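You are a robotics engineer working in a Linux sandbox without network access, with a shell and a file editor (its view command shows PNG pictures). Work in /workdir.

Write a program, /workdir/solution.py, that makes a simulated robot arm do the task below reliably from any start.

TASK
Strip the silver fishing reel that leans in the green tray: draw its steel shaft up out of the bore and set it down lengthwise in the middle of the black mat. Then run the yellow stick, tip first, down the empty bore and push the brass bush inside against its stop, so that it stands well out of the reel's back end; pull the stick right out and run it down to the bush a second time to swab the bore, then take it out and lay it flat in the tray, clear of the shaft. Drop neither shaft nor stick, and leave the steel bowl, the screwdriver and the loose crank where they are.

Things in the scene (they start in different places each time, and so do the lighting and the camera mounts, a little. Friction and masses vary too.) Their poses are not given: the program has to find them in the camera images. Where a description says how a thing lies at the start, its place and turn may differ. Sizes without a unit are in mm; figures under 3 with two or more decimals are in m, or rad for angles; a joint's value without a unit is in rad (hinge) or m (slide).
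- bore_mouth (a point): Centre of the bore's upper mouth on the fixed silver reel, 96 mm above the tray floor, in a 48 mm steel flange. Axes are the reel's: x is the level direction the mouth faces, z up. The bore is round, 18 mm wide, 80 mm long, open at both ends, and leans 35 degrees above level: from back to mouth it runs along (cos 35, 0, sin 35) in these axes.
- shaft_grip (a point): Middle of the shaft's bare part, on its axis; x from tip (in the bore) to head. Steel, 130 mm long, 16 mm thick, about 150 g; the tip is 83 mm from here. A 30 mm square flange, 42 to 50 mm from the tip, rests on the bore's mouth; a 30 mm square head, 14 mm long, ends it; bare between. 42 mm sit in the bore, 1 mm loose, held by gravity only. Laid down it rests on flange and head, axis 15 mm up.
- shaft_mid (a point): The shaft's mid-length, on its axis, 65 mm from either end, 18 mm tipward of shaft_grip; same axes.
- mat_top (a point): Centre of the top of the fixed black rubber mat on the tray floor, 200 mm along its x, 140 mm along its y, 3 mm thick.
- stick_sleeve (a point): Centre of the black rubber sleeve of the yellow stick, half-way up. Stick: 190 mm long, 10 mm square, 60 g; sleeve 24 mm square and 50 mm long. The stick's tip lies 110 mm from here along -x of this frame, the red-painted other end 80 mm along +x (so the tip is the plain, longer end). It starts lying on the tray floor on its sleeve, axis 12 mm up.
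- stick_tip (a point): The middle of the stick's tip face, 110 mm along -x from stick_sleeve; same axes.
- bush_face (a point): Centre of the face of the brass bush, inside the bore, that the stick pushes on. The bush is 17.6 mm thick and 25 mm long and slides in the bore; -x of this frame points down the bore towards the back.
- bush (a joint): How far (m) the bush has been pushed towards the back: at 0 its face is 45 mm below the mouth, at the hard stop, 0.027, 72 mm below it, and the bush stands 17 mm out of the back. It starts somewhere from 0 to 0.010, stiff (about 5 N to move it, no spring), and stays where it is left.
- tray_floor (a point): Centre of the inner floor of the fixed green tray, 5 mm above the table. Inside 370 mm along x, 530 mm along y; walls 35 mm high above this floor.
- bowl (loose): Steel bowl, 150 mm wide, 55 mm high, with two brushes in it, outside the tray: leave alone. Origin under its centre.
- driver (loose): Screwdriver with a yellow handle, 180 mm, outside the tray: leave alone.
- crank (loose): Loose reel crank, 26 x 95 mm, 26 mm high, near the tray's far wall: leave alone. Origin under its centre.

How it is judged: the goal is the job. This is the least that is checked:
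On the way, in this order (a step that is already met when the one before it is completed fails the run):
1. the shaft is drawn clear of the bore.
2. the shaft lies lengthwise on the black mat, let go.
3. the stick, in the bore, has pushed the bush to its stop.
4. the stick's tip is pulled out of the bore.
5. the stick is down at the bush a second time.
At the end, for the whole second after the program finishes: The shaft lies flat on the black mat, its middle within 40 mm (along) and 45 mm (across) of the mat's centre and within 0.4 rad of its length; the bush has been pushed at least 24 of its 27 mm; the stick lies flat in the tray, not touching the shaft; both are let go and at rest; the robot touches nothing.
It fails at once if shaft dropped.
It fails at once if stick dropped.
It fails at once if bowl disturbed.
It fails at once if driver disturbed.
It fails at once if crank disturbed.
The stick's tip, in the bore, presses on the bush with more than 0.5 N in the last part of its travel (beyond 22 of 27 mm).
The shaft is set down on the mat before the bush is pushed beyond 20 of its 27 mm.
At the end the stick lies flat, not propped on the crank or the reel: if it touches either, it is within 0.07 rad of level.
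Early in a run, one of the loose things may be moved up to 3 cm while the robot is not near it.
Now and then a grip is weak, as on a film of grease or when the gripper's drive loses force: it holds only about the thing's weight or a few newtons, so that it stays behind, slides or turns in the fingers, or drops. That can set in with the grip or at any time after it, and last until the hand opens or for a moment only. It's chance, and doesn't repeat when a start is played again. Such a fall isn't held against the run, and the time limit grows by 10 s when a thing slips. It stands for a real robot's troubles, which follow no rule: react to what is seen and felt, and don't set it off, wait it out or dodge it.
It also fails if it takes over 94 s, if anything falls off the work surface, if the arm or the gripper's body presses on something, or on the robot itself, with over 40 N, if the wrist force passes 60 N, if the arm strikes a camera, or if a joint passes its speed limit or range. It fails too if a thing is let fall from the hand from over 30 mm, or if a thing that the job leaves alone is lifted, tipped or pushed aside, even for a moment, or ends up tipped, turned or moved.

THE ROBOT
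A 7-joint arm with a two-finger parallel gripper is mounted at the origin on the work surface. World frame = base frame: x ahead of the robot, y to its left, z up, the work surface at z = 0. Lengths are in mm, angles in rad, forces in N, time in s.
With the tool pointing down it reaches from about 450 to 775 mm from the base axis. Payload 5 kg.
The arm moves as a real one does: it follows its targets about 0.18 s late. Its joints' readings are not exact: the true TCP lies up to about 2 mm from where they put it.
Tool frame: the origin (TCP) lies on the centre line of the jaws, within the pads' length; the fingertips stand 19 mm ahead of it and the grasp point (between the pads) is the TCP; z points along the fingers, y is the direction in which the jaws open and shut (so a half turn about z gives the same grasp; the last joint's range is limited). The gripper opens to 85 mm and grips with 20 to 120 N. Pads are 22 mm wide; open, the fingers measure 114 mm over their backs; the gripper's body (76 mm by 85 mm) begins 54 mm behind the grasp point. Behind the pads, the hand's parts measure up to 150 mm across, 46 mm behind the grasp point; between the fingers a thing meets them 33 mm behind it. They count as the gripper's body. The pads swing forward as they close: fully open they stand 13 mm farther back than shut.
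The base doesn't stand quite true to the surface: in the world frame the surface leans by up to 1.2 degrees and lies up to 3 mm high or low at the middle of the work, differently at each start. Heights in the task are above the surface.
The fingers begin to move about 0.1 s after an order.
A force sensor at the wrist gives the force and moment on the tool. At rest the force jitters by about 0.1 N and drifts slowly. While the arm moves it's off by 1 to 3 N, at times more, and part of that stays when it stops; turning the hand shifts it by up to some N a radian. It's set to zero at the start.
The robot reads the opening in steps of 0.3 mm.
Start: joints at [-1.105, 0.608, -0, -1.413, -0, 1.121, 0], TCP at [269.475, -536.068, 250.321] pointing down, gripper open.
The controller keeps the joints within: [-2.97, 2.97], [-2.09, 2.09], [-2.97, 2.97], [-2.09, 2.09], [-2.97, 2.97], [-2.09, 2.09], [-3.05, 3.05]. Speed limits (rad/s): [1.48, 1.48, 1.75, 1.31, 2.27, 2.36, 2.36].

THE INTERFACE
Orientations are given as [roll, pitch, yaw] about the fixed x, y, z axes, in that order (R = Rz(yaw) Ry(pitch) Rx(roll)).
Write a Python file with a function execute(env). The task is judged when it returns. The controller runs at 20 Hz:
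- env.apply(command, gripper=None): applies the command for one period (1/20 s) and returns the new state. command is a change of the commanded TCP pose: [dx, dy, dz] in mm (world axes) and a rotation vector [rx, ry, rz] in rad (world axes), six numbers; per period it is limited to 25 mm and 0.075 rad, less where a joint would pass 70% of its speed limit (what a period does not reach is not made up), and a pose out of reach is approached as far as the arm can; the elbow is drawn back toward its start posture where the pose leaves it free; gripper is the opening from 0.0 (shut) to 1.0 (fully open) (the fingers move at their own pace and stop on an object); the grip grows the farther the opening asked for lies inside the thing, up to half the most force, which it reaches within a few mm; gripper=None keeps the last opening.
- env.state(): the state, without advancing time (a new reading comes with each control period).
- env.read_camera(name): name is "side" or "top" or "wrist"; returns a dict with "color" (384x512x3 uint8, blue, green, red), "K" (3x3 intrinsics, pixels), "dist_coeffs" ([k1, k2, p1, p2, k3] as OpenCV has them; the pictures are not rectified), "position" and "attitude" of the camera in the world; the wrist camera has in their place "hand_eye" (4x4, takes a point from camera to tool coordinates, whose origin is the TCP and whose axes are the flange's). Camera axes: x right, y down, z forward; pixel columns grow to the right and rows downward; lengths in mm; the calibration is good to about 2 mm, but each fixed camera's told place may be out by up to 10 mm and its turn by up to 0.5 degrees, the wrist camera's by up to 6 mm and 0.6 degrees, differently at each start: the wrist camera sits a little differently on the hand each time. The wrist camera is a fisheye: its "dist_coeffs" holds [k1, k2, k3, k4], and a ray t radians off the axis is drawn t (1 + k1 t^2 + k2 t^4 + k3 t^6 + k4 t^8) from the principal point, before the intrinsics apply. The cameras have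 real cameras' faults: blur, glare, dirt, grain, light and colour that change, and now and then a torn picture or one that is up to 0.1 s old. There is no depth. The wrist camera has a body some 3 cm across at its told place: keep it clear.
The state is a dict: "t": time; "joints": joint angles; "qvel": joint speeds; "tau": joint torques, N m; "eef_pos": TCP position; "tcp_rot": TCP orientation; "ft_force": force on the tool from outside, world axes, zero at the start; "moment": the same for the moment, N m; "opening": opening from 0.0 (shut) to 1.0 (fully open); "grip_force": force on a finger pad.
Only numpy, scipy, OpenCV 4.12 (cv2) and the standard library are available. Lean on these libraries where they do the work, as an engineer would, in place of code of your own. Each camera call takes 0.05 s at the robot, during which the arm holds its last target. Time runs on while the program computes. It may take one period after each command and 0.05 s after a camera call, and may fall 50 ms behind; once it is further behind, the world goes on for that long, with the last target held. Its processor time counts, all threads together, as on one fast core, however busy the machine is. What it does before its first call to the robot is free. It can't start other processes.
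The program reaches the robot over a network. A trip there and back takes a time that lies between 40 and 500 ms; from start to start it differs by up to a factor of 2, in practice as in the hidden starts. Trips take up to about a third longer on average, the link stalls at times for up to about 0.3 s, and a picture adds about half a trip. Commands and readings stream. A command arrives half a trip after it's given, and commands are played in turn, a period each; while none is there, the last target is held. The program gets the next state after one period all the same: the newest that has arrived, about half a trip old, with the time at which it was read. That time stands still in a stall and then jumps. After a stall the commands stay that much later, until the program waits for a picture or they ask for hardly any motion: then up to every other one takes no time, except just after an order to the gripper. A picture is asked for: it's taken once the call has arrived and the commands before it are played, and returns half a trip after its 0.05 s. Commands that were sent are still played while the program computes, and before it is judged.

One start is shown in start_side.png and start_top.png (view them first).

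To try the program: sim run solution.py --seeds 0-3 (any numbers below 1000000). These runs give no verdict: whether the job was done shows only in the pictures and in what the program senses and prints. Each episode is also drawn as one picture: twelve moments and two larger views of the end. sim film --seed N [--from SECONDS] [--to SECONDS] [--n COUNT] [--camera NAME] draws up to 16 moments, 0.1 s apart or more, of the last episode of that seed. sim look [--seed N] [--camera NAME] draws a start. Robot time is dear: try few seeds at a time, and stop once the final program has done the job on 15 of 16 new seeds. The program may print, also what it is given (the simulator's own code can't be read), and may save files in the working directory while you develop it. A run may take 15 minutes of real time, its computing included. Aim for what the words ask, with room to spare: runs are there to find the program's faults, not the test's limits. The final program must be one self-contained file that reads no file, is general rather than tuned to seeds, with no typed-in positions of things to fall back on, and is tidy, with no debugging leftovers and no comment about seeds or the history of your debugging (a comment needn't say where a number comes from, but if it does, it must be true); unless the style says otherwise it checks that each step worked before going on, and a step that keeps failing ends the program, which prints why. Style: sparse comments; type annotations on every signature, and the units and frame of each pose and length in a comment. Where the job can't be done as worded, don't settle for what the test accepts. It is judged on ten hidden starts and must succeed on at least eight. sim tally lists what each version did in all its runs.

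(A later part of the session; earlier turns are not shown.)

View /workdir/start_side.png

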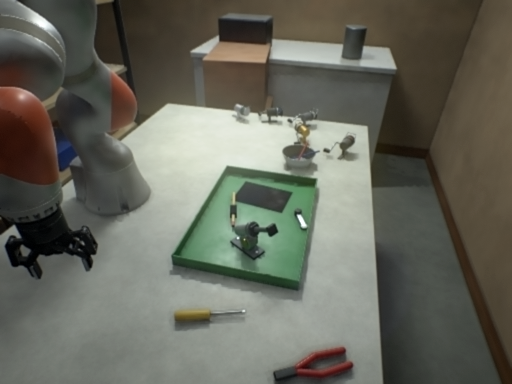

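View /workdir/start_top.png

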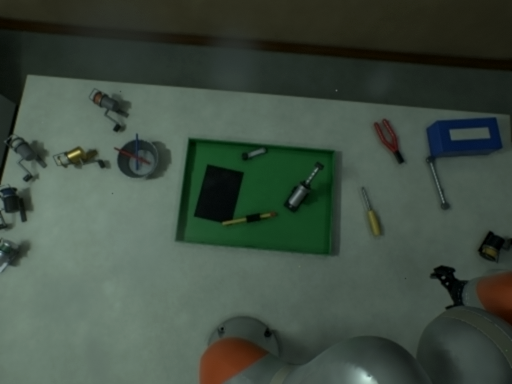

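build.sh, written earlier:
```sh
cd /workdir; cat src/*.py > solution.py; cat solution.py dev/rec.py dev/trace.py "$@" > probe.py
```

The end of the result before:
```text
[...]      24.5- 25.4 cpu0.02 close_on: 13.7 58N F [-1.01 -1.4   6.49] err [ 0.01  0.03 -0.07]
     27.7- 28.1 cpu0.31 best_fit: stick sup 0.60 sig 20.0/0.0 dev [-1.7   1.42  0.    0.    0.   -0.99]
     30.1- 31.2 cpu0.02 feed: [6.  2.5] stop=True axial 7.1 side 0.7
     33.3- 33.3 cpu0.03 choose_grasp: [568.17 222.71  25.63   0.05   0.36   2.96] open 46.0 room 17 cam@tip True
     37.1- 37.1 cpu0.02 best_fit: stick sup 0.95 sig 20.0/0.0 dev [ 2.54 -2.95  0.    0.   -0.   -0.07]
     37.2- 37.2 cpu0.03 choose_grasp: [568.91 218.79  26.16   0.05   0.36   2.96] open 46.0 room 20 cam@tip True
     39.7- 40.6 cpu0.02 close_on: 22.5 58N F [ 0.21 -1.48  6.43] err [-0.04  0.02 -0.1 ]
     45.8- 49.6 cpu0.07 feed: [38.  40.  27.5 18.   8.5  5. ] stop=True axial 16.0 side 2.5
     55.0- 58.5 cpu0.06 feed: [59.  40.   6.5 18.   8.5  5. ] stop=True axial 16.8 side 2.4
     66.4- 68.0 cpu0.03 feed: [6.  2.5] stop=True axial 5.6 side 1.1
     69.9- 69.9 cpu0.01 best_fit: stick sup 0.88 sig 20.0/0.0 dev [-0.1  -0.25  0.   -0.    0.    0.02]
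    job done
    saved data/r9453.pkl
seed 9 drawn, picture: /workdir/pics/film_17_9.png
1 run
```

```bash
cd /workdir; r(){ echo "$2" > /tmp/h.py; sh dev/build.sh dev/fault.py /tmp/h.py; sim run probe.py --seeds $1 | cut -c1-170 | grep -v "has_slipped: False\|sig 4.0"; }
r 10 "_hook('lay',1,2,36,10);_hook('stow_stick',1,24,27,60)"
r 11 "_hook('enter',1,30,36,10)"
r 12 "_hook('run_down',2,62,24.3,45)"
r 13 "_hook('enter',2,2,36,10)"
```

```text
seed 10: ran (94.37 s, 10.53 s of it while the program computed)
  peaks (forces smoothed over 0.04 s; joint_speed as a share of its limit): {'wrist_N': 18.88, 'joint_speed': 0.64}
  printed:
      6.2-  6.5 cpu0.33 find_reel: [ 488.35 -198.63  101.86] -0.29 sup 0.69 mount [-0.29 -0.85 -3.61  0.22  0.73 -0.91]
      6.5-  6.5 cpu0.02 best_fit: stick sup 0.94 sig 20.0/0.0 dev [-4.08  0.09  0.    0.   -0.   -1.44]
      6.6-  6.6 cpu0.02 choose_grasp: [ 555.86 -241.15  129.38   -0.05   -0.19   -0.28] open 38.0 room 22 cam@tip False
      8.8-  8.8 cpu0.02 best_fit: shaft sup 0.83 sig 0.3/0.4 dev [-0.09  0.8   0.11 -0.24  0.01  0.05]
      8.9-  8.9 cpu0.01 choose_grasp: [ 555.58 -241.27  129.18   -0.05   -0.19   -0.28] open 38.0 room 22 cam@tip False
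     11.1- 12.1 cpu0.02 close_on: 13.7 58N F [-0.24  0.16  2.75] err [-0.09  0.05 -0.1 ]
     12.3- 12.6 cpu0.01 feed: [10 40] stop=False axial 2.9 side 2.4
    INJECT 14.725 [ 562.55 -221.97  162.64]
    15.6 s, moving the shaft to the mat: the fingers have lost their hold
     19.0- 19.6 cpu0.60 best_fit: shaft sup 0.47 sig 20.0/0.0 dev [-2.97  0.37  0.   -0.    0.    0.27]
     21.3- 21.9 cpu0.61 best_fit: shaft sup 0.41 sig 20.0/0.0 dev [11.13  1.54  0.    0.   -0.   -2.06]
     24.0- 24.6 cpu0.59 best_fit: shaft sup 0.53 sig 20.0/0.0 dev [ 5.53  1.03  0.    0.   -0.   -1.5 ]
     24.6- 24.6 cpu0.03 choose_grasp: [ 684.23 -190.74   28.37    0.13    0.33   -0.38] open 28.0 room 8 cam@tip False
     27.5- 28.5 cpu1.01 best_fit: shaft sup 0.47 sig 20.0/0.0 dev [ 2.84  0.35 -0.    0.   -0.    0.21]
     28.9- 29.5 cpu0.61 best_fit: shaft sup 0.54 sig 20.0/0.0 dev [ 3.52  1.42 -0.    0.   -0.    0.93]
     29.6- 29.6 cpu0.03 choose_grasp: [ 687.06 -190.26   30.09    0.13    0.34   -0.36] open 28.0 room 8 cam@tip False
     32.1- 32.9 cpu0.02 close_on: 13.4 58N F [-0.11 -0.28  4.6 ] err [-0.05  0.02 -0.18]
     35.9- 36.2 cpu0.32 best_fit: stick sup 0.88 sig 20.0/0.0 dev [ 8.85 -1.04 -0.    0.    0.   -1.52]
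     38.2- 38.9 cpu0.02 feed: [6.  2.5] stop=True axial 5.2 side 0.9
     40.8- 40.8 cpu0.03 choose_grasp: [568.17 -52.57  30.93  -0.21   0.28  -2.47] open 46.0 room 63 cam@tip True
     43.8- 43.8 cpu0.02 best_fit: stick sup 1.00 sig 20.0/0.0 dev [ 0.88  0.01  0.    0.   -0.   -0.2 ]
     43.9- 43.9 cpu0.03 choose_grasp: [568.8  -51.89  30.93  -0.21   0.28  -2.48] open 46.0 room 62 cam@tip True
     46.3- 47.3 cpu0.02 close_on: 22.2 58N F [-0.22  1.05  4.36] err [-0.04  0.01 -0.07]
     52.1- 56.0 cpu0.08 feed: [38.  40.  27.5 18.   8.5  5. ] stop=True axial 16.1 side 2.6
     61.3- 64.6 cpu0.08 feed: [59.  40.   6.5 18.   8.5  5. ] stop=True axial 17.4 side 3.2
     65.0- 65.2 cpu0.00 feed: [10 40] stop=False axial 0.9 side 1.2
    INJECT 66.275 [ 531.58 -215.96  149.59]
     67.8- 69.0 cpu1.10 best_fit: stick sup 0.43 sig 8.0/3.0 dev [  2.89   0.39   3.99 -11.2   30.52  -1.  ]
     71.2- 72.4 cpu1.15 best_fit: stick sup 0.11 sig 8.0/3.0 dev [ 6.8  -0.95  3.38  0.24 17.68  0.37]
    72.8 s, putting the stick away: the fingers have lost their hold
     77.2- 77.6 cpu0.36 best_fit: stick sup 0.82 sig 8.0/1.5 dev [  9.1    1.97  -0.15 -12.54   0.72   1.96]
     77.6- 77.6 cpu0.02 choose_grasp: [ 577.48 -238.07  142.22   -0.03   -0.14   -0.26] open 46.0 room 47 cam@tip False
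     79.3- 79.4 cpu0.03 best_fit: stick sup 0.81 sig 8.0/1.5 dev [-0.95 -1.9  -4.23 -2.64  3.59 -1.48]
     79.5- 79.5 cpu0.02 choose_grasp: [ 579.25 -240.61  138.91   -0.02   -0.08   -0.31] open 46.0 room 47 cam@tip False
     81.8- 82.7 cpu0.02 close_on: 23.6 56N F [0.69 3.34 2.2 ] err [-0.06 -0.18 -0.02]
     85.0- 85.1 cpu0.03 best_fit: stick sup 0.79 sig 8.0/3.0 dev [  1.34   0.11   0.84 -12.16  -1.16  -0.02]
     86.7- 86.8 cpu0.03 best_fit: stick sup 0.79 sig 8.0/3.0 dev [  1.32   0.06   0.72 -12.04  -1.39  -0.01]
     88.8- 88.9 cpu0.03 best_fit: stick sup 0.81 sig 8.0/3.0 dev [  1.25   0.11   0.37 -13.1   -1.32  -0.05]
     90.9- 91.2 cpu0.01 feed: [6.  2.5] stop=True axial 6.9 side 1.2
     92.9- 92.9 cpu0.02 best_fit: stick sup 0.93 sig 20.0/0.0 dev [-0.27 -2.63  0.    0.    0.    0.29]
    job done
    saved data/r33927.pkl
seed 10 drawn, picture: /workdir/pics/film_18_10.png
1 run
seed 11: ran (38.14 s, 5.35 s of it while the program computed)
  peaks (forces smoothed over 0.04 s; joint_speed as a share of its limit): {'wrist_N': 22.02, 'joint_speed': 0.58}
  printed:
      6.0-  6.3 cpu0.32 find_reel: [ 589.64 -173.1    98.87] 0.23 sup 0.78 mount [-2.66 -4.29 -3.62  0.11 -0.08 -0.54]
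      6.3-  6.6 cpu0.34 best_fit: stick sup 0.91 sig 20.0/0.0 dev [ 2.13 -3.84 -0.   -0.    0.   -1.04]
      6.7-  6.7 cpu0.02 choose_grasp: [ 639.18 -165.78  126.43    0.04   -0.2     0.23] open 38.0 room 22 cam@tip False
      8.9-  8.9 cpu0.02 best_fit: shaft sup 0.89 sig 0.3/0.4 dev [-0.19 -0.3  -0.05  0.56 -0.43  0.05]
      9.0-  9.0 cpu0.02 choose_grasp: [ 639.3  -165.34  126.36    0.05   -0.21    0.24] open 38.0 room 22 cam@tip False
     11.2- 12.2 cpu0.03 close_on: 13.7 58N F [-1.21  1.53  3.36] err [-0.02 -0.07 -0.04]
     12.5- 12.7 cpu0.01 feed: [10 40] stop=False axial 2.1 side 3.3
     16.7- 17.0 cpu0.35 best_fit: stick sup 0.48 sig 20.0/0.0 dev [-1.01 -3.95 -0.    0.    0.   -0.32]
     19.0- 20.5 cpu0.03 feed: [6.  2.5] stop=True axial 9.2 side 2.0
     22.5- 23.4 cpu0.93 choose_grasp: [430.27 209.85  24.25   0.01   0.09   1.46] open 46.0 room 12 cam@tip True
     25.4- 25.4 cpu0.02 best_fit: stick sup 0.88 sig 20.0/0.0 dev [ 1.7   1.92 -0.    0.   -0.    0.31]
     25.5- 26.4 cpu0.95 choose_grasp: [430.82 206.79  24.36   0.01   0.09   1.47] open 46.0 room 14 cam@tip True
     28.9- 29.8 cpu0.03 close_on: 22.8 58N F [-3.48 -1.44 14.88] err [-0.06  0.07  0.34]
    INJECT 31.6083 [459.72 114.9  182.07]
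    32.5 s, pushing the bush: the fingers have lost their hold
     35.6- 35.9 cpu0.30 best_fit: stick sup 0.81 sig 20.0/0.0 dev [ 2.65 -1.48  0.   -0.   -0.   -1.13]
    35.6 s, pushing the bush: there is no room to grip the stick
    35.6 s, pushing the bush: there is no room to grip the stick
    35.6 s, pushing the bush: there is no room to grip the stick
    giving up: pushing the bush failed 4 times
    saved data/r75046.pkl
seed 11 drawn, picture: /workdir/pics/film_19_11.png
1 run
seed 12: ran (61.55 s, 3.02 s of it while the program computed)
  peaks (forces smoothed over 0.04 s; joint_speed as a share of its limit): {'wrist_N': 20.54, 'joint_speed': 0.58}
  printed:
      6.5-  6.9 cpu0.41 find_reel: [ 596.71 -190.06  103.33] -0.45 sup 0.74 mount [-2.14  0.71  4.86  0.15  0.58 -0.84]
      6.9-  7.2 cpu0.36 best_fit: stick sup 0.90 sig 20.0/0.0 dev [ 0.18  0.34  0.    0.   -0.    0.41]
      7.3-  7.3 cpu0.02 choose_grasp: [ 653.2  -198.3   131.64   -0.1    -0.2    -0.45] open 38.0 room 22 cam@tip False
      9.5-  9.5 cpu0.02 best_fit: shaft sup 0.82 sig 0.3/0.4 dev [-0.1   0.46  0.14  1.46 -0.03 -0.22]
      9.6-  9.6 cpu0.01 choose_grasp: [ 653.65 -198.    132.3    -0.1    -0.2    -0.45] open 38.0 room 22 cam@tip False
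     11.9- 12.8 cpu0.03 close_on: 13.7 58N F [-0.33 -0.07  1.97] err [-0.06  0.02 -0.1 ]
     13.2- 13.4 cpu0.01 feed: [10 40] stop=False axial 2.7 side 2.4
     18.0- 18.0 cpu0.02 best_fit: stick sup 0.93 sig 20.0/0.0 dev [-0.21 -0.35 -0.   -0.   -0.    0.1 ]
     20.1- 21.4 cpu0.04 feed: [6.  2.5] stop=True axial 7.8 side 1.1
     23.4- 23.4 cpu0.03 choose_grasp: [534.67 -50.25  30.65   0.26  -0.23   0.88] open 46.0 room 36 cam@tip True
     25.8- 25.8 cpu0.02 best_fit: stick sup 0.91 sig 20.0/0.0 dev [-0.32 -0.27  0.    0.   -0.   -0.07]
     25.9- 25.9 cpu0.03 choose_grasp: [534.7  -49.63  30.74   0.26  -0.23   0.88] open 46.0 room 37 cam@tip True
     28.4- 29.4 cpu0.02 close_on: 22.5 58N F [-5.42 -1.82 13.1 ] err [-0.08 -0.04  0.15]
     35.4- 39.3 cpu0.10 feed: [38.  40.  27.5 18.   8.5  5. ] stop=True axial 17.1 side 2.6
    INJECT 46.125 [ 650.23 -213.35  160.93]
     45.2- 49.0 cpu0.10 feed: [59.  40.   6.5 18.   8.5  5. ] stop=True axial 16.4 side 5.2
     49.6- 49.9 cpu0.01 feed: [10 40] stop=False axial 1.6 side 3.4
     56.3- 58.2 cpu0.05 feed: [ 6 30 14  6] stop=True axial 9.4 side 3.3
     60.1- 60.1 cpu0.02 best_fit: stick sup 0.81 sig 20.0/0.0 dev [ 0.81 -0.17  0.   -0.   -0.    0.04]
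    job done
    saved data/r81310.pkl
seed 12 drawn, picture: /workdir/pics/film_20_12.png
1 run
seed 13: ran (60.31 s, 4.78 s of it while the program computed)
  peaks (forces smoothed over 0.04 s; joint_speed as a share of its limit): {'wrist_N': 20.03, 'joint_speed': 0.58}
  printed:
      6.0-  6.8 cpu0.92 find_reel: [ 588.98 -175.77   96.72] -0.24 sup 0.69 mount [-4.55 -2.93  0.65 -0.24 -0.28 -1.35]
      6.8-  7.2 cpu0.33 best_fit: stick sup 0.92 sig 20.0/0.0 dev [ 1.84 -0.08  0.   -0.   -0.   -2.45]
      7.2-  7.2 cpu0.02 choose_grasp: [ 643.65 -181.6   123.03   -0.05   -0.2    -0.23] open 38.0 room 22 cam@tip False
      9.3-  9.3 cpu0.02 best_fit: shaft sup 0.86 sig 0.3/0.4 dev [-0.25  0.36  0.02  0.62 -0.56  0.24]
      9.4-  9.4 cpu0.02 choose_grasp: [ 643.04 -182.79  124.33   -0.05   -0.2    -0.22] open 38.0 room 22 cam@tip False
     11.8- 12.8 cpu0.03 close_on: 13.7 59N F [-0.86 -1.06  2.09] err [-0.02  0.13 -0.09]
     13.1- 13.3 cpu0.01 feed: [10 40] stop=False axial 2.6 side 2.5
     14.1- 14.8 cpu0.02 feed: [ 8. 12.] stop=False axial 5.3 side 6.3
    16.3 s, moving the shaft to the mat: the shaft does not come firmly with the hand
     16.3- 16.3 cpu0.02 choose_grasp: [ 642.82 -183.14  126.62   -0.05   -0.19   -0.23] open 38.0 room 23 cam@tip False
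     17.2- 17.2 cpu0.02 best_fit: shaft sup 0.72 sig 8.0/1.5 dev [-0.48  0.35 -2.32  1.64 -0.96  0.63]
     17.4- 17.4 cpu0.02 choose_grasp: [ 643.47 -182.86  124.27   -0.05   -0.21   -0.22] open 38.0 room 22 cam@tip False
     19.7- 20.6 cpu0.02 close_on: 13.7 59N F [-0.92 -0.7   1.83] err [ 0.05  0.07 -0.01]
     25.8- 26.2 cpu0.35 best_fit: stick sup 0.71 sig 20.0/0.0 dev [ 1.86  3.1   0.   -0.    0.   -0.68]
     28.2- 30.3 cpu0.05 feed: [6.  2.5] stop=True axial 4.0 side 2.8
     32.4- 32.4 cpu0.04 choose_grasp: [ 441.31 -105.76   29.93   -0.34    0.05   -1.67] open 46.0 room 25 cam@tip True
     34.8- 34.8 cpu0.02 best_fit: stick sup 0.91 sig 20.0/0.0 dev [ 0.14 -1.38  0.   -0.   -0.    2.9 ]
     34.9- 34.9 cpu0.04 choose_grasp: [ 441.74 -105.67   30.91   -0.34    0.03   -1.62] open 46.0 room 26 cam@tip True
     37.5- 38.4 cpu0.03 close_on: 22.2 58N F [-2.64  2.82  9.79] err [-0.05  0.07  0.19]
     44.4- 48.2 cpu0.10 feed: [38.  40.  27.5 18.   8.5  5. ] stop=True axial 17.1 side 2.2
    INJECT 51.8 [ 680.29 -204.77  181.12]
    52.6 s, swabbing the bore: the fingers have lost their hold
     57.7- 58.0 cpu0.32 best_fit: stick sup 0.83 sig 20.0/0.0 dev [-0.81 -2.37 -0.   -0.    0.    0.33]
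    57.7 s, swabbing the bore: there is no room to grip the stick
    57.7 s, swabbing the bore: there is no room to grip the stick
    57.7 s, swabbing the bore: there is no room to grip the stick
    giving up: swabbing the bore failed 4 times
    WEAK [13.74 10.57 15.26 14.18  8.91 15.53 14.18  8.91 15.53]
    saved data/r28568.pkl
seed 13 drawn, picture: /workdir/pics/film_21_13.png
1 run
```

```bash
cd /workdir; wc -l src/*.py; cat src/a_geom.py src/b_models.py src/c_vision.py
```

```bash
cd /workdir; cat src/d_arm.py src/e_scene.py
```

```bash
cd /workdir; cat src/f_job.py; cat dev/trace.py dev/fault.py
```

```text
  163 src/a_geom.py
   97 src/b_models.py
  285 src/c_vision.py
  264 src/d_arm.py
  270 src/e_scene.py
  411 src/f_job.py
 1490 total
"""Strip the reel: lay its shaft on the mat, push and swab the bore with the stick, put the stick away.

Lengths are in mm, angles in rad, forces in N and times in s. A Pose is a 4x4 matrix that takes points from the
frame it describes into the world (robot base) frame, unless its comment names another parent frame.
"""
from __future__ import annotations

import functools
import itertools
from collections.abc import Callable, Iterable, Iterator, Sequence
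from typing import Any, TypeVar

import cv2
import numpy as np
from numpy.linalg import inv, norm
from scipy.spatial.transform import Rotation

Array = np.ndarray
Pose = np.ndarray
Vector = Sequence[float] | np.ndarray
Span = tuple[float, float]
Option = TypeVar("Option")


class StepFailed(Exception):
    """A step of the job could not be done."""


# ---------------------------------------------------------------- geometry

def pose(xyz: Vector = (0, 0, 0), rotvec: Vector = (0, 0, 0)) -> Pose:
    """Pose from a position (mm) and a rotation vector (rad), both in the parent frame."""
    matrix = np.eye(4)
    matrix[:3, :3] = cv2.Rodrigues(np.array(rotvec, float))[0]
    matrix[:3, 3] = xyz
    return matrix


def flat_pose(x: float, y: float, z: float, heading: float) -> Pose:
    """Pose at x, y, z (mm), turned by heading (rad) about the parent frame's z."""
    return pose((x, y, z), (0, 0, heading))


def transform(frame: Pose, points: Vector) -> Array:
    """Points (mm) of a frame, given in its parent frame."""
    return np.asarray(points) @ frame[:3, :3].T + frame[:3, 3]


def difference(start: Pose, end: Pose) -> Array:
    """Shift (mm) and rotation vector (rad) from start to end, in the axes of their parent frame."""
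    turn = Rotation.from_matrix(end[:3, :3] @ start[:3, :3].T).as_rotvec()
    return np.concatenate([end[:3, 3] - start[:3, 3], turn])


def displaced(frame: Pose, shift: Vector, turn: Vector = (0, 0, 0)) -> Pose:
    """The frame shifted (mm) and turned about its own origin (rad), in the axes of its parent frame."""
    result = pose(frame[:3, 3] + shift, turn)
    result[:3, :3] = result[:3, :3] @ frame[:3, :3]
    return result


def heading_of(frame: Pose) -> float:
    """Angle (rad) of the frame's x about its parent's z."""
    return float(np.arctan2(frame[1, 0], frame[0, 0]))


def unit(vectors: Array) -> Array:
    return vectors / (norm(vectors, axis=-1, keepdims=True) + 1e-12)


class Box:
    """A box given by its spans (mm) in `frame`, whose parent is the body. Methods work in the body frame, in mm."""

    def __init__(self, x: Span, y: Span, z: Span, frame: Pose | None = None, bevel: float = 0.0) -> None:
        spans = np.array([x, y, z], float)
        self.bevel = bevel
        self.half = np.abs(spans[:, 1] - spans[:, 0]) / 2
        self.place = (pose() if frame is None else frame) @ pose(spans.mean(axis=1))
        self.local = inv(self.place)
        self.normals = np.vstack([np.eye(3), -np.eye(3)])
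        self.offsets = np.tile(self.half, 2)

    def excess(self, local: Array) -> Array:
        return np.abs(local) - self.half

    def distance(self, points: Array) -> Array:
        """Signed distance of each point from the surface."""
        excess = self.excess(transform(self.local, points))
        return norm(np.maximum(excess, 0), axis=-1) + np.minimum(excess.max(axis=-1), 0)

    def skin(self) -> Array:
        """Points spread over the faces of the solid's bounding box."""
        spacing = np.clip(self.half.min(), 7, 14)
        grid = np.stack(np.meshgrid(*(np.linspace(-1, 1, int(2 * half / spacing) + 2) for half in self.half)), axis=-1)
        return transform(self.place, grid[np.abs(grid).max(axis=-1) == 1] * self.half)

    def hides(self, eye: Array, points: Array) -> Array:
        """Whether the solid stands between the eye and each point."""
        start = self.normals @ transform(self.local, eye)
        rate = self.normals @ transform(self.local, points).T - start[:, None] + 1e-9
        crossing = (self.offsets - 0.5 - 0.3 * self.bevel - start)[:, None] / rate
        return np.where(rate < 0, crossing, 0).max(axis=0) < np.where(rate > 0, crossing, 1).min(axis=0)

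    def curves(self, eye: Array, spacing: float) -> Iterable[tuple[Array, Array, Array, Array]]:
        """Points, tangents, summed normals of the adjoining faces and how many of these face the eye; own frame."""
        for axis, first, second in itertools.product(range(3), (-1, 1), (-1, 1)):
            signs = np.roll([0, first, second], axis)
            along = spread(self.half[axis], spacing)
            ones = np.ones((len(along), 1))
            yield (signs * self.half + np.outer(along, np.eye(3)[axis]), ones * np.eye(3)[axis], ones * signs,
                   ones[:, 0] * np.sum(signs * eye > self.half))

    def edges(self, eye: Array, spacing: float, creases: bool) -> tuple[Array, Array, Array]:
        """Points, tangents and outward directions of the outline seen from the eye; a crease has no direction."""
        points, tangents, normals, faces = map(np.concatenate, zip(*self.curves(transform(self.local, eye), spacing)))
        outward = unit(np.cross(tangents, transform(self.local, eye) - points))
        outward *= (np.sign(np.sum(outward * normals, axis=1)) * (faces == 1))[:, None]
        points += self.bevel * (np.where(faces[:, None] == 1, outward, unit(normals)) - normals)
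        seen, axes = (faces >= 1 if creases else faces == 1), self.place[:3, :3].T
        return transform(self.place, points[seen]), tangents[seen] @ axes, outward[seen] @ axes


class Rod(Box):
    """A cylinder over a span (mm) of the x axis of `frame`, whose parent is the body."""

    def __init__(self, x: Span, radius: float, frame: Pose | None = None, bevel: float = 0.0) -> None:
        super().__init__(x, (-radius, radius), (-radius, radius), frame, bevel)
        self.normals = np.vstack([[1, 0, 0], [-1, 0, 0], spokes(np.arange(16) * np.pi / 8)])
        self.offsets = np.repeat([self.half[0], radius], [2, 16])

    def excess(self, local: Array) -> Array:
        return np.stack([np.abs(local[..., 0]), norm(local[..., 1:], axis=-1)], axis=-1) - self.half[:2]

    def curves(self, eye: Array, spacing: float) -> Iterable[tuple[Array, Array, Array, Array]]:
        length, radius = self.half[:2]
        angles = spread(np.pi, spacing / radius)
        rim = spokes(angles)
        for end in (-1, 1):
            faces = (rim @ eye > radius).astype(int) + (end * eye[0] > length)
            yield radius * rim + (end * length, 0, 0), spokes(angles + np.pi / 2), rim + (end, 0, 0), faces
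        along = spread(length, spacing)
        ones = np.ones((len(along), 1))
        grazing = np.arccos(radius / max(norm(eye[1:]), radius))
        for side in spokes(np.arctan2(eye[2], eye[1]) + np.array([-grazing, grazing])):
            yield radius * side + np.outer(along, (1, 0, 0)), ones * (1, 0, 0), ones * side, ones[:, 0]


def spread(half: float, spacing: float) -> Array:
    """Centres of equal cells that cover -half to half."""
    count = max(2, round(2 * half / spacing))
    return ((np.arange(count) + 0.5) * 2 / count - 1) * half


def spokes(angles: Array) -> Array:
    """Unit vectors at these angles (rad) about x."""
    return np.column_stack([np.zeros(len(angles)), np.cos(angles), np.sin(angles)])


def bar(x: Span, width: float, bevel: float = 0.0) -> Box:
    """A square bar over a span (mm) of the body's x axis."""
    return Box(x, (-width / 2, width / 2), (-width / 2, width / 2), bevel=bevel)


# ---------------------------------------------------------------- the things

class Shape:
    """A thing's solids (body frame, mm), and which of their edges are matched with pictures."""

    def __init__(self, solids: Sequence[Box], drawn: Sequence[Box] = (), spacing: float = 3.0, creases: bool = True,
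                 shading: float = 1.0, greener_outside: int = 1) -> None:
        self.solids = solids
        self.drawn = drawn or solids
        self.spacing = spacing  # mm between edge samples
        self.creases = creases
        self.shading = shading  # weight of brightness against hue in an edge
        self.greener_outside = greener_outside  # 1 if its outline is greener outside than inside, -1 if less so, or 0

    @functools.cached_property
    def skin(self) -> Array:
        return np.vstack([solid.skin() for solid in self.solids])

    def edges(self, eye: Array) -> list[Array]:
        """Points, tangents and outward directions of the drawn edges, and the solid that each belongs to."""
        edges = [solid.edges(eye, self.spacing, self.creases) for solid in self.drawn]
        return [*map(np.vstack, zip(*edges)), np.repeat(range(len(edges)), [len(points) for points, _, _ in edges])]


class Part(Shape):
    """A long thing that the hand carries. Body frame: x along its axis, away from its tip; all sizes in mm."""

    def __init__(self, name: str, solids: Sequence[Box], width: float, rest: float, play: float, holds: Vector, shading: float) -> None:
        super().__init__(solids, spacing=2.5, creases=False, shading=shading)
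        self.name = name
        self.width = width  # between the pads
        self.rest = rest  # height of the axis when it lies flat
        self.play = play  # to each side in the bore
        self.holds = holds  # places along x to grip it at, best first
        self.ends = np.outer([self.skin[:, 0].min(), self.skin[:, 0].max()], (1, 0, 0))
        self.reversed = flat_pose(self.ends.sum(), 0, 0, np.pi)  # turned end for end, in its own frame


# Tray frame: centre of the inner floor, z up; mm.
TRAY_HALF = np.array([185.0, 265.0])
FLOOR_HEIGHT = 5.0
WALL_HEIGHT = 35.0
WALL = 4.0
TRAY = Shape([Box((side * 185, side * 189), (-269, 269), (-5, 35)) for side in (-1, 1)]
             + [Box((-189, 189), (side * 265, side * 269), (-5, 35)) for side in (-1, 1)],
             [Box((-189, 189), (-269, 269), (-5, 35))], spacing=12, creases=False, shading=0.3, greener_outside=-1)

# Mat frame: centre of its top; mm.
MAT_THICKNESS = 3.0
MAT = Shape([Box((-100, 100), (-70, 70), (-MAT_THICKNESS, 0))], spacing=5, creases=False, shading=0.5)

# Reel frame: centre of the mouth, x level and outward, z up. BORE is given in it, with x up the bore; mm, rad.
MOUTH_HEIGHT = 96.0
BORE_LEAN = np.radians(35)
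BUSH_FIRST = 45.0  # least depth of the bush's face below the mouth
BUSH_STOP = 72.0
BORE = pose(rotvec=(0, -BORE_LEAN, 0))
REEL_PARTS = [Rod((-10, 0), 24, BORE, 1.5), Rod((-80, -9), 18, BORE, 1), Box((-85, 26), (-25, 25), (-96, -88), bevel=1.5)]
REEL = Shape([*REEL_PARTS, Rod((-23, 21), 27, flat_pose(-22, 0, -60, np.pi / 2)), Rod((20, 32), 11, flat_pose(-22, 0, -60, np.pi / 2))], REEL_PARTS)

# Shaft frame: middle of the bare part, x towards the head; mm.
SHAFT = Part("shaft", [Rod((-83, -40), 8), bar((-41, -33), 30, 1.5), Rod((-34, 34), 8), bar((33, 47), 30, 2.5)],
             width=16, rest=15, play=1.1, holds=(-6, 4), shading=0.7)
SHAFT_DEPTH = 41.7  # of its tip when it sits in the bore

# Stick frame: centre of the sleeve, x towards the red end; mm.
STICK = Part("stick", [bar((-110, -24), 10, 1), bar((-25, 25), 24, 2.5), bar((24, 80), 10, 1)],
             width=24, rest=12, play=2.5, holds=(-6, 8), shading=0.5)

# Crank frame: under its centre, x along it; mm, with a margin all round.
CRANK = Shape([Box((-54, 54), (-19, 19), (0, 29))])

# For each colour and height (mm above the tray floor), patches in the thing's level frame:
# from and to along x (mm), from and to either side of x (mm), weight.
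Pattern = dict[tuple[str, float], list[tuple[float, float, float, float, float]]]
MAT_PATTERN: Pattern = {("not green", 3): [(-96, 96, 0, 66, 1), (-100, 100, 74, 84, -0.5), (104, 114, 0, 70, -0.25),
                                           (-114, -104, 0, 70, -0.25)]}
REEL_PATTERN: Pattern = {("not green", 75): [(-65, 0, 0, 18, 0.6), (-65, 0, 34, 46, -0.4)],
                         ("not green", 120): [(12, 58, 0, 6, 0.3), (16, 52, 13, 24, -0.3)],
                         ("not green", 143): [(60, 74, 0, 13, 0.1)]}
STICK_PATTERN: Pattern = {("yellow", 14): [(-108, -28, 0, 5, 0.6), (28, 62, 0, 5, 0.3), (-22, 22, 0, 8, -0.5),
                                           (-108, 62, 12, 20, -0.5)],
                          ("red", 14): [(66, 80, 0, 5, 0.1)]}
SHAFT_PATCHES = [(-30, 46, 0, 6, 0.5), (-82, -44, 0, 6, 0.3), (33, 47, 8, 15, 0.1), (-42, -32, 8, 15, 0.1),
                 (-80, -52, 13, 22, -0.3), (-22, 22, 13, 22, -0.5), (56, 76, 0, 6, -0.12), (-104, -88, 0, 6, -0.08)]
SHAFT_PATTERN: Pattern = {("not green", 16): SHAFT_PATCHES}
GLEAM_PATTERN: Pattern = {("not green", 25): SHAFT_PATCHES}
CRANK_PATTERN: Pattern = {("not green", 12): [(-44, 44, 0, 8, 1), (-44, 44, 18, 26, -0.6), (52, 60, 0, 10, -0.15),
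                                              (-60, -52, 0, 10, -0.15)]}

LENS_FIELD = 1.2  # usable image radius, in focal lengths
MIN_CONTRAST = 3.0  # grey levels
EDGE_SIGMA = 0.6  # pixels
GAMMA = 2.2
SWELL_SIGMA = 0.4  # pixels


# ---------------------------------------------------------------- vision

class Link:
    """An uncertain pose in its parent's frame. `sigma` is its prior spread in its own axes: 3 x mm, 3 x rad."""

    def __init__(self, nominal: Pose, sigma: Vector) -> None:
        self.nominal = nominal
        self.value = nominal
        self.sigma = np.maximum(sigma, 1e-5)


def chained(links: Iterable[Link]) -> Pose:
    result = np.eye(4)
    for link in links:
        result = result @ link.value
    return result


class Body:
    """A shape, placed in the world by a chain of links."""

    def __init__(self, shape: Shape, *chain: Link) -> None:
        self.shape = shape
        self.chain = chain
        self.link = chain[-1]

    @property
    def pose(self) -> Pose:
        return chained(self.chain)

    def distance(self, points: Array) -> Array:
        """Signed distance (mm) of world points from the body."""
        local = transform(inv(self.pose), points)
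        return np.min([solid.distance(local) for solid in self.shape.solids], axis=0)

    def hides(self, eye: Array, points: Array) -> Array:
        """Whether the body stands between the eye and each point (world, mm)."""
        to_body = inv(self.pose)
        eye, points = transform(to_body, eye), transform(to_body, points)
        return np.any([solid.hides(eye, points) for solid in self.shape.solids], axis=0)


class View:
    """One picture, with the chain of links that places its camera in the world."""

    def __init__(self, picture: dict[str, Any], chain: Sequence[Link], hand: Body | None = None) -> None:
        self.matrix = np.array(picture["K"], float)
        self.distortion = np.array(picture["dist_coeffs"], float)
        self.fisheye = "hand_eye" in picture
        self.chain = chain
        self.hand = hand
        self.image = cv2.GaussianBlur(picture["color"].astype(np.float32), (0, 0), 0.6)

    @property
    def camera(self) -> Pose:
        return chained(self.chain)

    def project(self, points: Array) -> Array:
        """Pixels of world points (mm); points behind the camera land outside the picture."""
        local = transform(inv(self.camera), points)
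        plane = local[..., :2] / np.maximum(local[..., 2:], 1e-3)
        radius = norm(plane, axis=-1, keepdims=True) + 1e-12
        if self.fisheye:
            angle = np.arctan(radius)
            plane = plane * angle / radius * np.polyval([*self.distortion[::-1], 1], angle ** 2)
        else:
            plane = plane * np.polyval([*self.distortion[[4, 1, 0]], 1], radius ** 2)
        return plane * np.diag(self.matrix)[:2] + self.matrix[:2, 2]

    def rays(self, pixels: Array) -> Array:
        """Unit rays through pixels, in the camera frame."""
        if not len(pixels):
            return np.zeros((0, 3))
        undistort = cv2.fisheye.undistortPoints if self.fisheye else cv2.undistortPoints
        plane = undistort(np.array(pixels, float).reshape(-1, 1, 2), self.matrix, self.distortion)[:, 0]
        return unit(np.column_stack([plane, np.ones(len(plane))]))

    def covers(self, pixels: Array) -> Array:
        inside = np.all((pixels > 4) & (pixels < np.array(self.image.shape[1::-1]) - 5), axis=-1)
        return inside & (norm(pixels - self.matrix[:2, 2], axis=-1) < LENS_FIELD * self.matrix[0, 0])

    def colours(self, pixels: Array) -> Array:
        return cv2.remap(self.image, pixels.astype(np.float32), None, cv2.INTER_LINEAR, borderMode=cv2.BORDER_REPLICATE)


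def greenness(colours: Array) -> Array:
    blue, green, red = np.moveaxis(colours, -1, 0)
    return (green - np.maximum(red, (red + blue) / 2)) / (green + 12)


def find_tray(view: View) -> Pose:
    """Pose of the tray's floor, from the largest green patch that has the tray's size."""
    green = (255 * greenness(cv2.blur(view.image, (3, 3))).clip(0, 1)).astype(np.uint8)
    level, _ = cv2.threshold(green, 0, 255, cv2.THRESH_OTSU)
    camera = view.camera
    for share in (1.0, 0.8, 1.25, 0.6, 1.6):
        outlines, _ = cv2.findContours((green > share * level).astype(np.uint8), cv2.RETR_EXTERNAL, cv2.CHAIN_APPROX_NONE)
        for outline in sorted(outlines, key=cv2.contourArea)[-1:]:
            rays = view.rays(outline) @ camera[:3, :3].T
            rim = camera[:3, 3] + rays * (FLOOR_HEIGHT + WALL_HEIGHT - camera[2, 3]) / rays[:, 2:]
            centre, size, angle = cv2.minAreaRect(rim[:, :2].astype(np.float32))
            if np.abs(np.sort(size) / 2 - WALL - TRAY_HALF).max() < 15:
                heading = np.radians(angle + 90 * (size[0] > size[1]))
                return flat_pose(*centre, FLOOR_HEIGHT, np.arctan(np.tan(heading)))
    raise StepFailed("the green tray is not in the picture")


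class Plan:
    """A view laid out flat over the tray, in which things are searched for by their patterns of colour."""

    CELL = 4.0  # mm
    MARGIN = 90.0  # mm beyond the tray's inside

    def __init__(self, view: View, floor: Pose, known: Sequence[Body] = (), mat: Body | None = None) -> None:
        """Known bodies are left out; if the mat is given, what is bright on it counts as not green."""
        self.mat = mat
        self.view = view
        self.floor = floor
        self.known = [*known, view.hand] if view.hand else known
        self.x, self.y = np.meshgrid(*(np.arange(-half, half, self.CELL) for half in TRAY_HALF + self.MARGIN))
        self.inside = (np.abs(self.x) < TRAY_HALF[0]) & (np.abs(self.y) < TRAY_HALF[1])

    def layer(self, colour: str, height: float) -> Array:
        """How much (0 to 1) each cell shows a colour, at a height (mm) above the tray floor."""
        cells = np.dstack([self.x, self.y, np.full_like(self.x, height)])
        points, eye = transform(self.floor, cells), self.view.camera[:3, 3]
        pixels = self.view.project(points)
        seen = self.view.covers(pixels)
        for body in self.known:
            seen &= ~body.hides(eye, eye + 3 * (points.reshape(-1, 3) - eye)).reshape(seen.shape)
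        colours = self.view.colours(pixels)
        table = np.percentile(colours[~self.inside], 70, axis=0) + 1
        colours = colours * table.min() / table
        blue, green, red = np.moveaxis(colours, -1, 0)
        if colour == "yellow":
            return seen * np.clip((np.minimum(red, green) - blue - 0.5 * np.abs(green - red)) / (green + 20) / 0.25, 0, 1)
        if colour == "red":
            return seen * np.clip((red - np.maximum(green, blue)) / (red + 20) / 0.3, 0, 1)
        sight = transform(inv(self.floor), eye) - cells
        sight /= sight[..., 2:]
        seen &= np.all(np.abs(cells + sight * (WALL_HEIGHT - height))[..., :2] < TRAY_HALF, axis=-1)
        amount = 1.4 - 1.8 * greenness(colours) / max(np.median(greenness(colours)[seen if seen.any() else self.inside]), 0.05)
        if self.mat:
            on_mat = transform(inv(self.mat.pose) @ self.floor, cells + sight * (MAT_THICKNESS - height))
            beyond = MAT.solids[0].excess(on_mat)[..., :2].max(axis=-1)
            seen &= np.abs(beyond) > 3
            if np.any(seen & (beyond < 0)):
                black = np.median(green[seen & (beyond < 0)])
                amount = np.where(beyond < 0, (green - black) / (0.4 * black + 8), amount)
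        return np.where(seen, amount.clip(0, 1), 0.15)

    def search(self, pattern: Pattern, headings: Array, height: float, allowed: Array | None = None) -> tuple[float, Pose]:
        """Score and pose of the pattern's best match, at a height (mm) in the tray frame, among headings (rad)."""
        layers = {key: self.layer(*key).astype(np.float32) for key in pattern}
        cells = np.ceil(max(np.hypot(max(-p[0], p[1]), p[3]) for patches in pattern.values() for p in patches) / self.CELL)
        x, y = np.meshgrid(*[np.arange(-cells, cells + 1) * self.CELL] * 2)
        best = (-np.inf, 0.0, 0.0, 0.0)
        for heading in headings:
            along = x * np.cos(heading) + y * np.sin(heading)
            across = np.abs(y * np.cos(heading) - x * np.sin(heading))
            score = np.where(self.inside if allowed is None else allowed, 0.0, -np.inf)
            for key, patches in pattern.items():
                kernel = np.zeros(x.shape, np.float32)
                for start, end, inner, outer, weight in patches:
                    patch = (along >= start) & (along <= end) & (across >= inner) & (across <= outer)
                    kernel[patch] += weight / patch.sum()
                score += cv2.filter2D(layers[key], -1, kernel, borderType=cv2.BORDER_CONSTANT)
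            cell = score.argmax()
            best = max(best, (score.flat[cell], self.x.flat[cell], self.y.flat[cell], heading))
        return best[0], flat_pose(best[1], best[2], height, best[3])


class Match:
    """The picture's edges found within `reach` pixels of a body's drawn edges."""

    def __init__(self, view: View, body: Body, others: Sequence[Body], reach: float) -> None:
        self.view = view
        self.body = body
        frame, eye = body.pose, view.camera[:3, 3]
        points, tangents, outward, solid = body.shape.edges(transform(inv(frame), eye))
        world = transform(frame, points)
        pixels = view.project(world)
        along = unit(view.project(transform(frame, points + 0.2 * tangents)) - pixels)
        across = along[:, ::-1] * (-1, 1)
        outward = np.sign(np.sum((view.project(transform(frame, points + outward)) - pixels) * across, axis=1))
        seen, on_mat = view.covers(pixels), np.zeros(len(world), bool)
        for other in {body, view.hand or body, *others}:
            seen &= ~other.hides(eye, world)
            if other.shape is MAT and other is not body:
                on_mat = other.hides(eye, eye + 4 * (world - eye))
        if body.shape in (SHAFT, REEL):  # dark steel has no outline against the mat
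            seen &= ~on_mat
        shift = np.full(len(world), np.nan)
        if seen.any():
            greener = outward * body.shape.greener_outside * ~on_mat
            shift[seen] = self.measure(pixels[seen], along[seen], across[seen], greener[seen], reach)
        found = np.isfinite(shift)
        lengthwise = np.abs(tangents[:, 0]) > 0.7
        self.expected = np.bincount(lengthwise[seen], minlength=2)  # samples across and along the body
        self.lengthwise = lengthwise[found]
        self.points = points[found]  # body frame, mm
        self.swell = (np.eye(len(body.shape.drawn))[solid] * outward[:, None])[found]
        edge = (pixels + across * shift[:, None])[found]
        self.planes = unit(np.cross(view.rays(edge), view.rays(edge + along[found])))  # unit normals, camera frame

    def contrast(self, profile: Array) -> Array:
        """Strength of the colour change over two pixels along each profile."""
        change = profile[:, 4:] - profile[:, :-4]
        light = change.mean(axis=-1)
        return np.hypot(self.body.shape.shading * light, norm(change - light[..., None], axis=-1))

    def measure(self, pixels: Array, along: Array, across: Array, greener: Array, reach: float) -> Array:
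        """Distance (pixels) across each drawn edge to the picture's edge, or NaN. `greener` is the sign expected."""
        offsets = np.arange(-reach - 2.5, reach + 2.6, 0.5)
        lines = pixels[:, None] + across[:, None] * offsets[:, None]
        profile = sum(self.view.colours(lines + side * along[:, None]) for side in (-1.2, 0, 1.2)) / 3
        strength, offsets = self.contrast(profile), offsets[2:-2]
        middle = strength[:, 3:-3]
        peaks = middle * ((middle > strength[:, 2:-4]) & (middle >= strength[:, 4:-2])) * np.exp(-(offsets[3:-3] / reach) ** 2)
        green = greenness(profile[:, 2:-2]) * greener[:, None]
        peaks *= (1 + 12 * (green[:, 6:] - green[:, :-6])).clip(0, 2.5)
        # Blur is symmetric only in linear light, so the chosen edge is pinned down there.
        strength, rows = self.contrast((profile / 255) ** GAMMA), np.arange(len(pixels))
        nearby = peaks.argmax(axis=1)[:, None] + np.arange(1, 6)
        at = nearby[:, 0] + strength[rows[:, None], nearby].argmax(axis=1)
        before, peak, after = (strength[rows, at + side] for side in (-1, 0, 1))
        shift = offsets[at] + 0.25 * ((after - before) / np.maximum(2 * peak - before - after, 1e-9)).clip(-1, 1)
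        return np.where(peaks.max(axis=1) > MIN_CONTRAST, shift, np.nan)

    def errors(self) -> Array:
        """Distance (about pixels) of each drawn point from the edge found for it."""
        local = transform(inv(self.view.camera) @ self.body.pose, self.points)
        return np.sum(unit(local) * self.planes, axis=1) * self.view.matrix[0, 0]

    def support(self) -> float:
        """Share of the drawn edges that the picture confirms; those along and across the body count alike."""
        confirmed = np.bincount(self.lengthwise[np.abs(self.errors()) < 1.5], minlength=2)
        return float(np.average(confirmed / self.expected.clip(5), weights=self.expected.clip(1, 20)))

    def jacobian(self, links: Sequence[Link]) -> Array:
        """Change of the errors with a small motion of each link in its own axes."""
        camera = self.view.camera
        world = transform(self.body.pose, self.points)
        pull = self.planes @ camera[:3, :3].T * self.view.matrix[0, 0] / norm(world - camera[:3, 3], axis=1, keepdims=True)
        result = np.zeros((len(world), len(links), 6))
        for sign, chain in ((1, self.body.chain), (-1, self.view.chain)):
            for depth, link in enumerate(chain):
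                if link in links:
                    frame = chained(chain[:depth + 1])
                    twist = np.cross(world - frame[:3, 3], pull)
                    result[:, links.index(link)] += sign * np.hstack([pull @ frame[:3, :3], twist @ frame[:3, :3]])
        return result.reshape(len(world), 6 * len(links))


def fit(pairs: Iterable[tuple[View, Body]], links: Sequence[Link], others: Sequence[Body], reaches: Vector,
        earlier: Sequence[Match] = ()) -> list[Match]:
    """Move the links until each body's edges lie on those in its view (robust Gauss-Newton with priors)."""
    pairs = list(pairs)
    for reach in reaches:
        matches = [Match(view, body, others, reach) for view, body in pairs] + [*earlier]
        # Glare and shadow make a solid look fatter or thinner, by an amount that is fitted too.
        shapes = list(dict.fromkeys(match.body.shape for match in matches))
        swell = np.block([[match.swell if shape is match.body.shape else np.zeros((len(match.points), len(shape.drawn)))
                           for shape in shapes] for match in matches])
        sigma = np.concatenate([link.sigma for link in links])
        jacobian = np.hstack([np.vstack([match.jacobian(links) for match in matches]) * sigma, swell * SWELL_SIGMA])
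        errors = np.concatenate([match.errors() for match in matches])
        prior = np.concatenate([difference(pose(), inv(link.nominal) @ link.value) for link in links]) / sigma
        prior = np.pad(prior, (0, swell.shape[1]))
        step = np.zeros(len(prior))
        for scale in np.geomspace(reach, max(0.5, reach / 8), 8):
            weighted = jacobian.T / (1 + ((errors + jacobian @ step) / scale) ** 2) / EDGE_SIGMA ** 2
            step = -np.linalg.solve(weighted @ jacobian + np.eye(len(step)), weighted @ errors + prior)
        for link, motion in zip(links, (step[:len(sigma)] * sigma).reshape(-1, 6)):
            link.value = link.value @ pose(motion[:3], motion[3:])
    return matches


def support(views: Sequence[View], bodies: Sequence[Body], others: Sequence[Body]) -> float:
    """How well (0 to 1) the views confirm the bodies' poses."""
    matches = [Match(view, body, others, 4) for view in views for body in bodies]
    counts = [match.expected.sum() for match in matches]
    return float(np.dot([match.support() for match in matches], counts) / max(sum(counts), 30))
```

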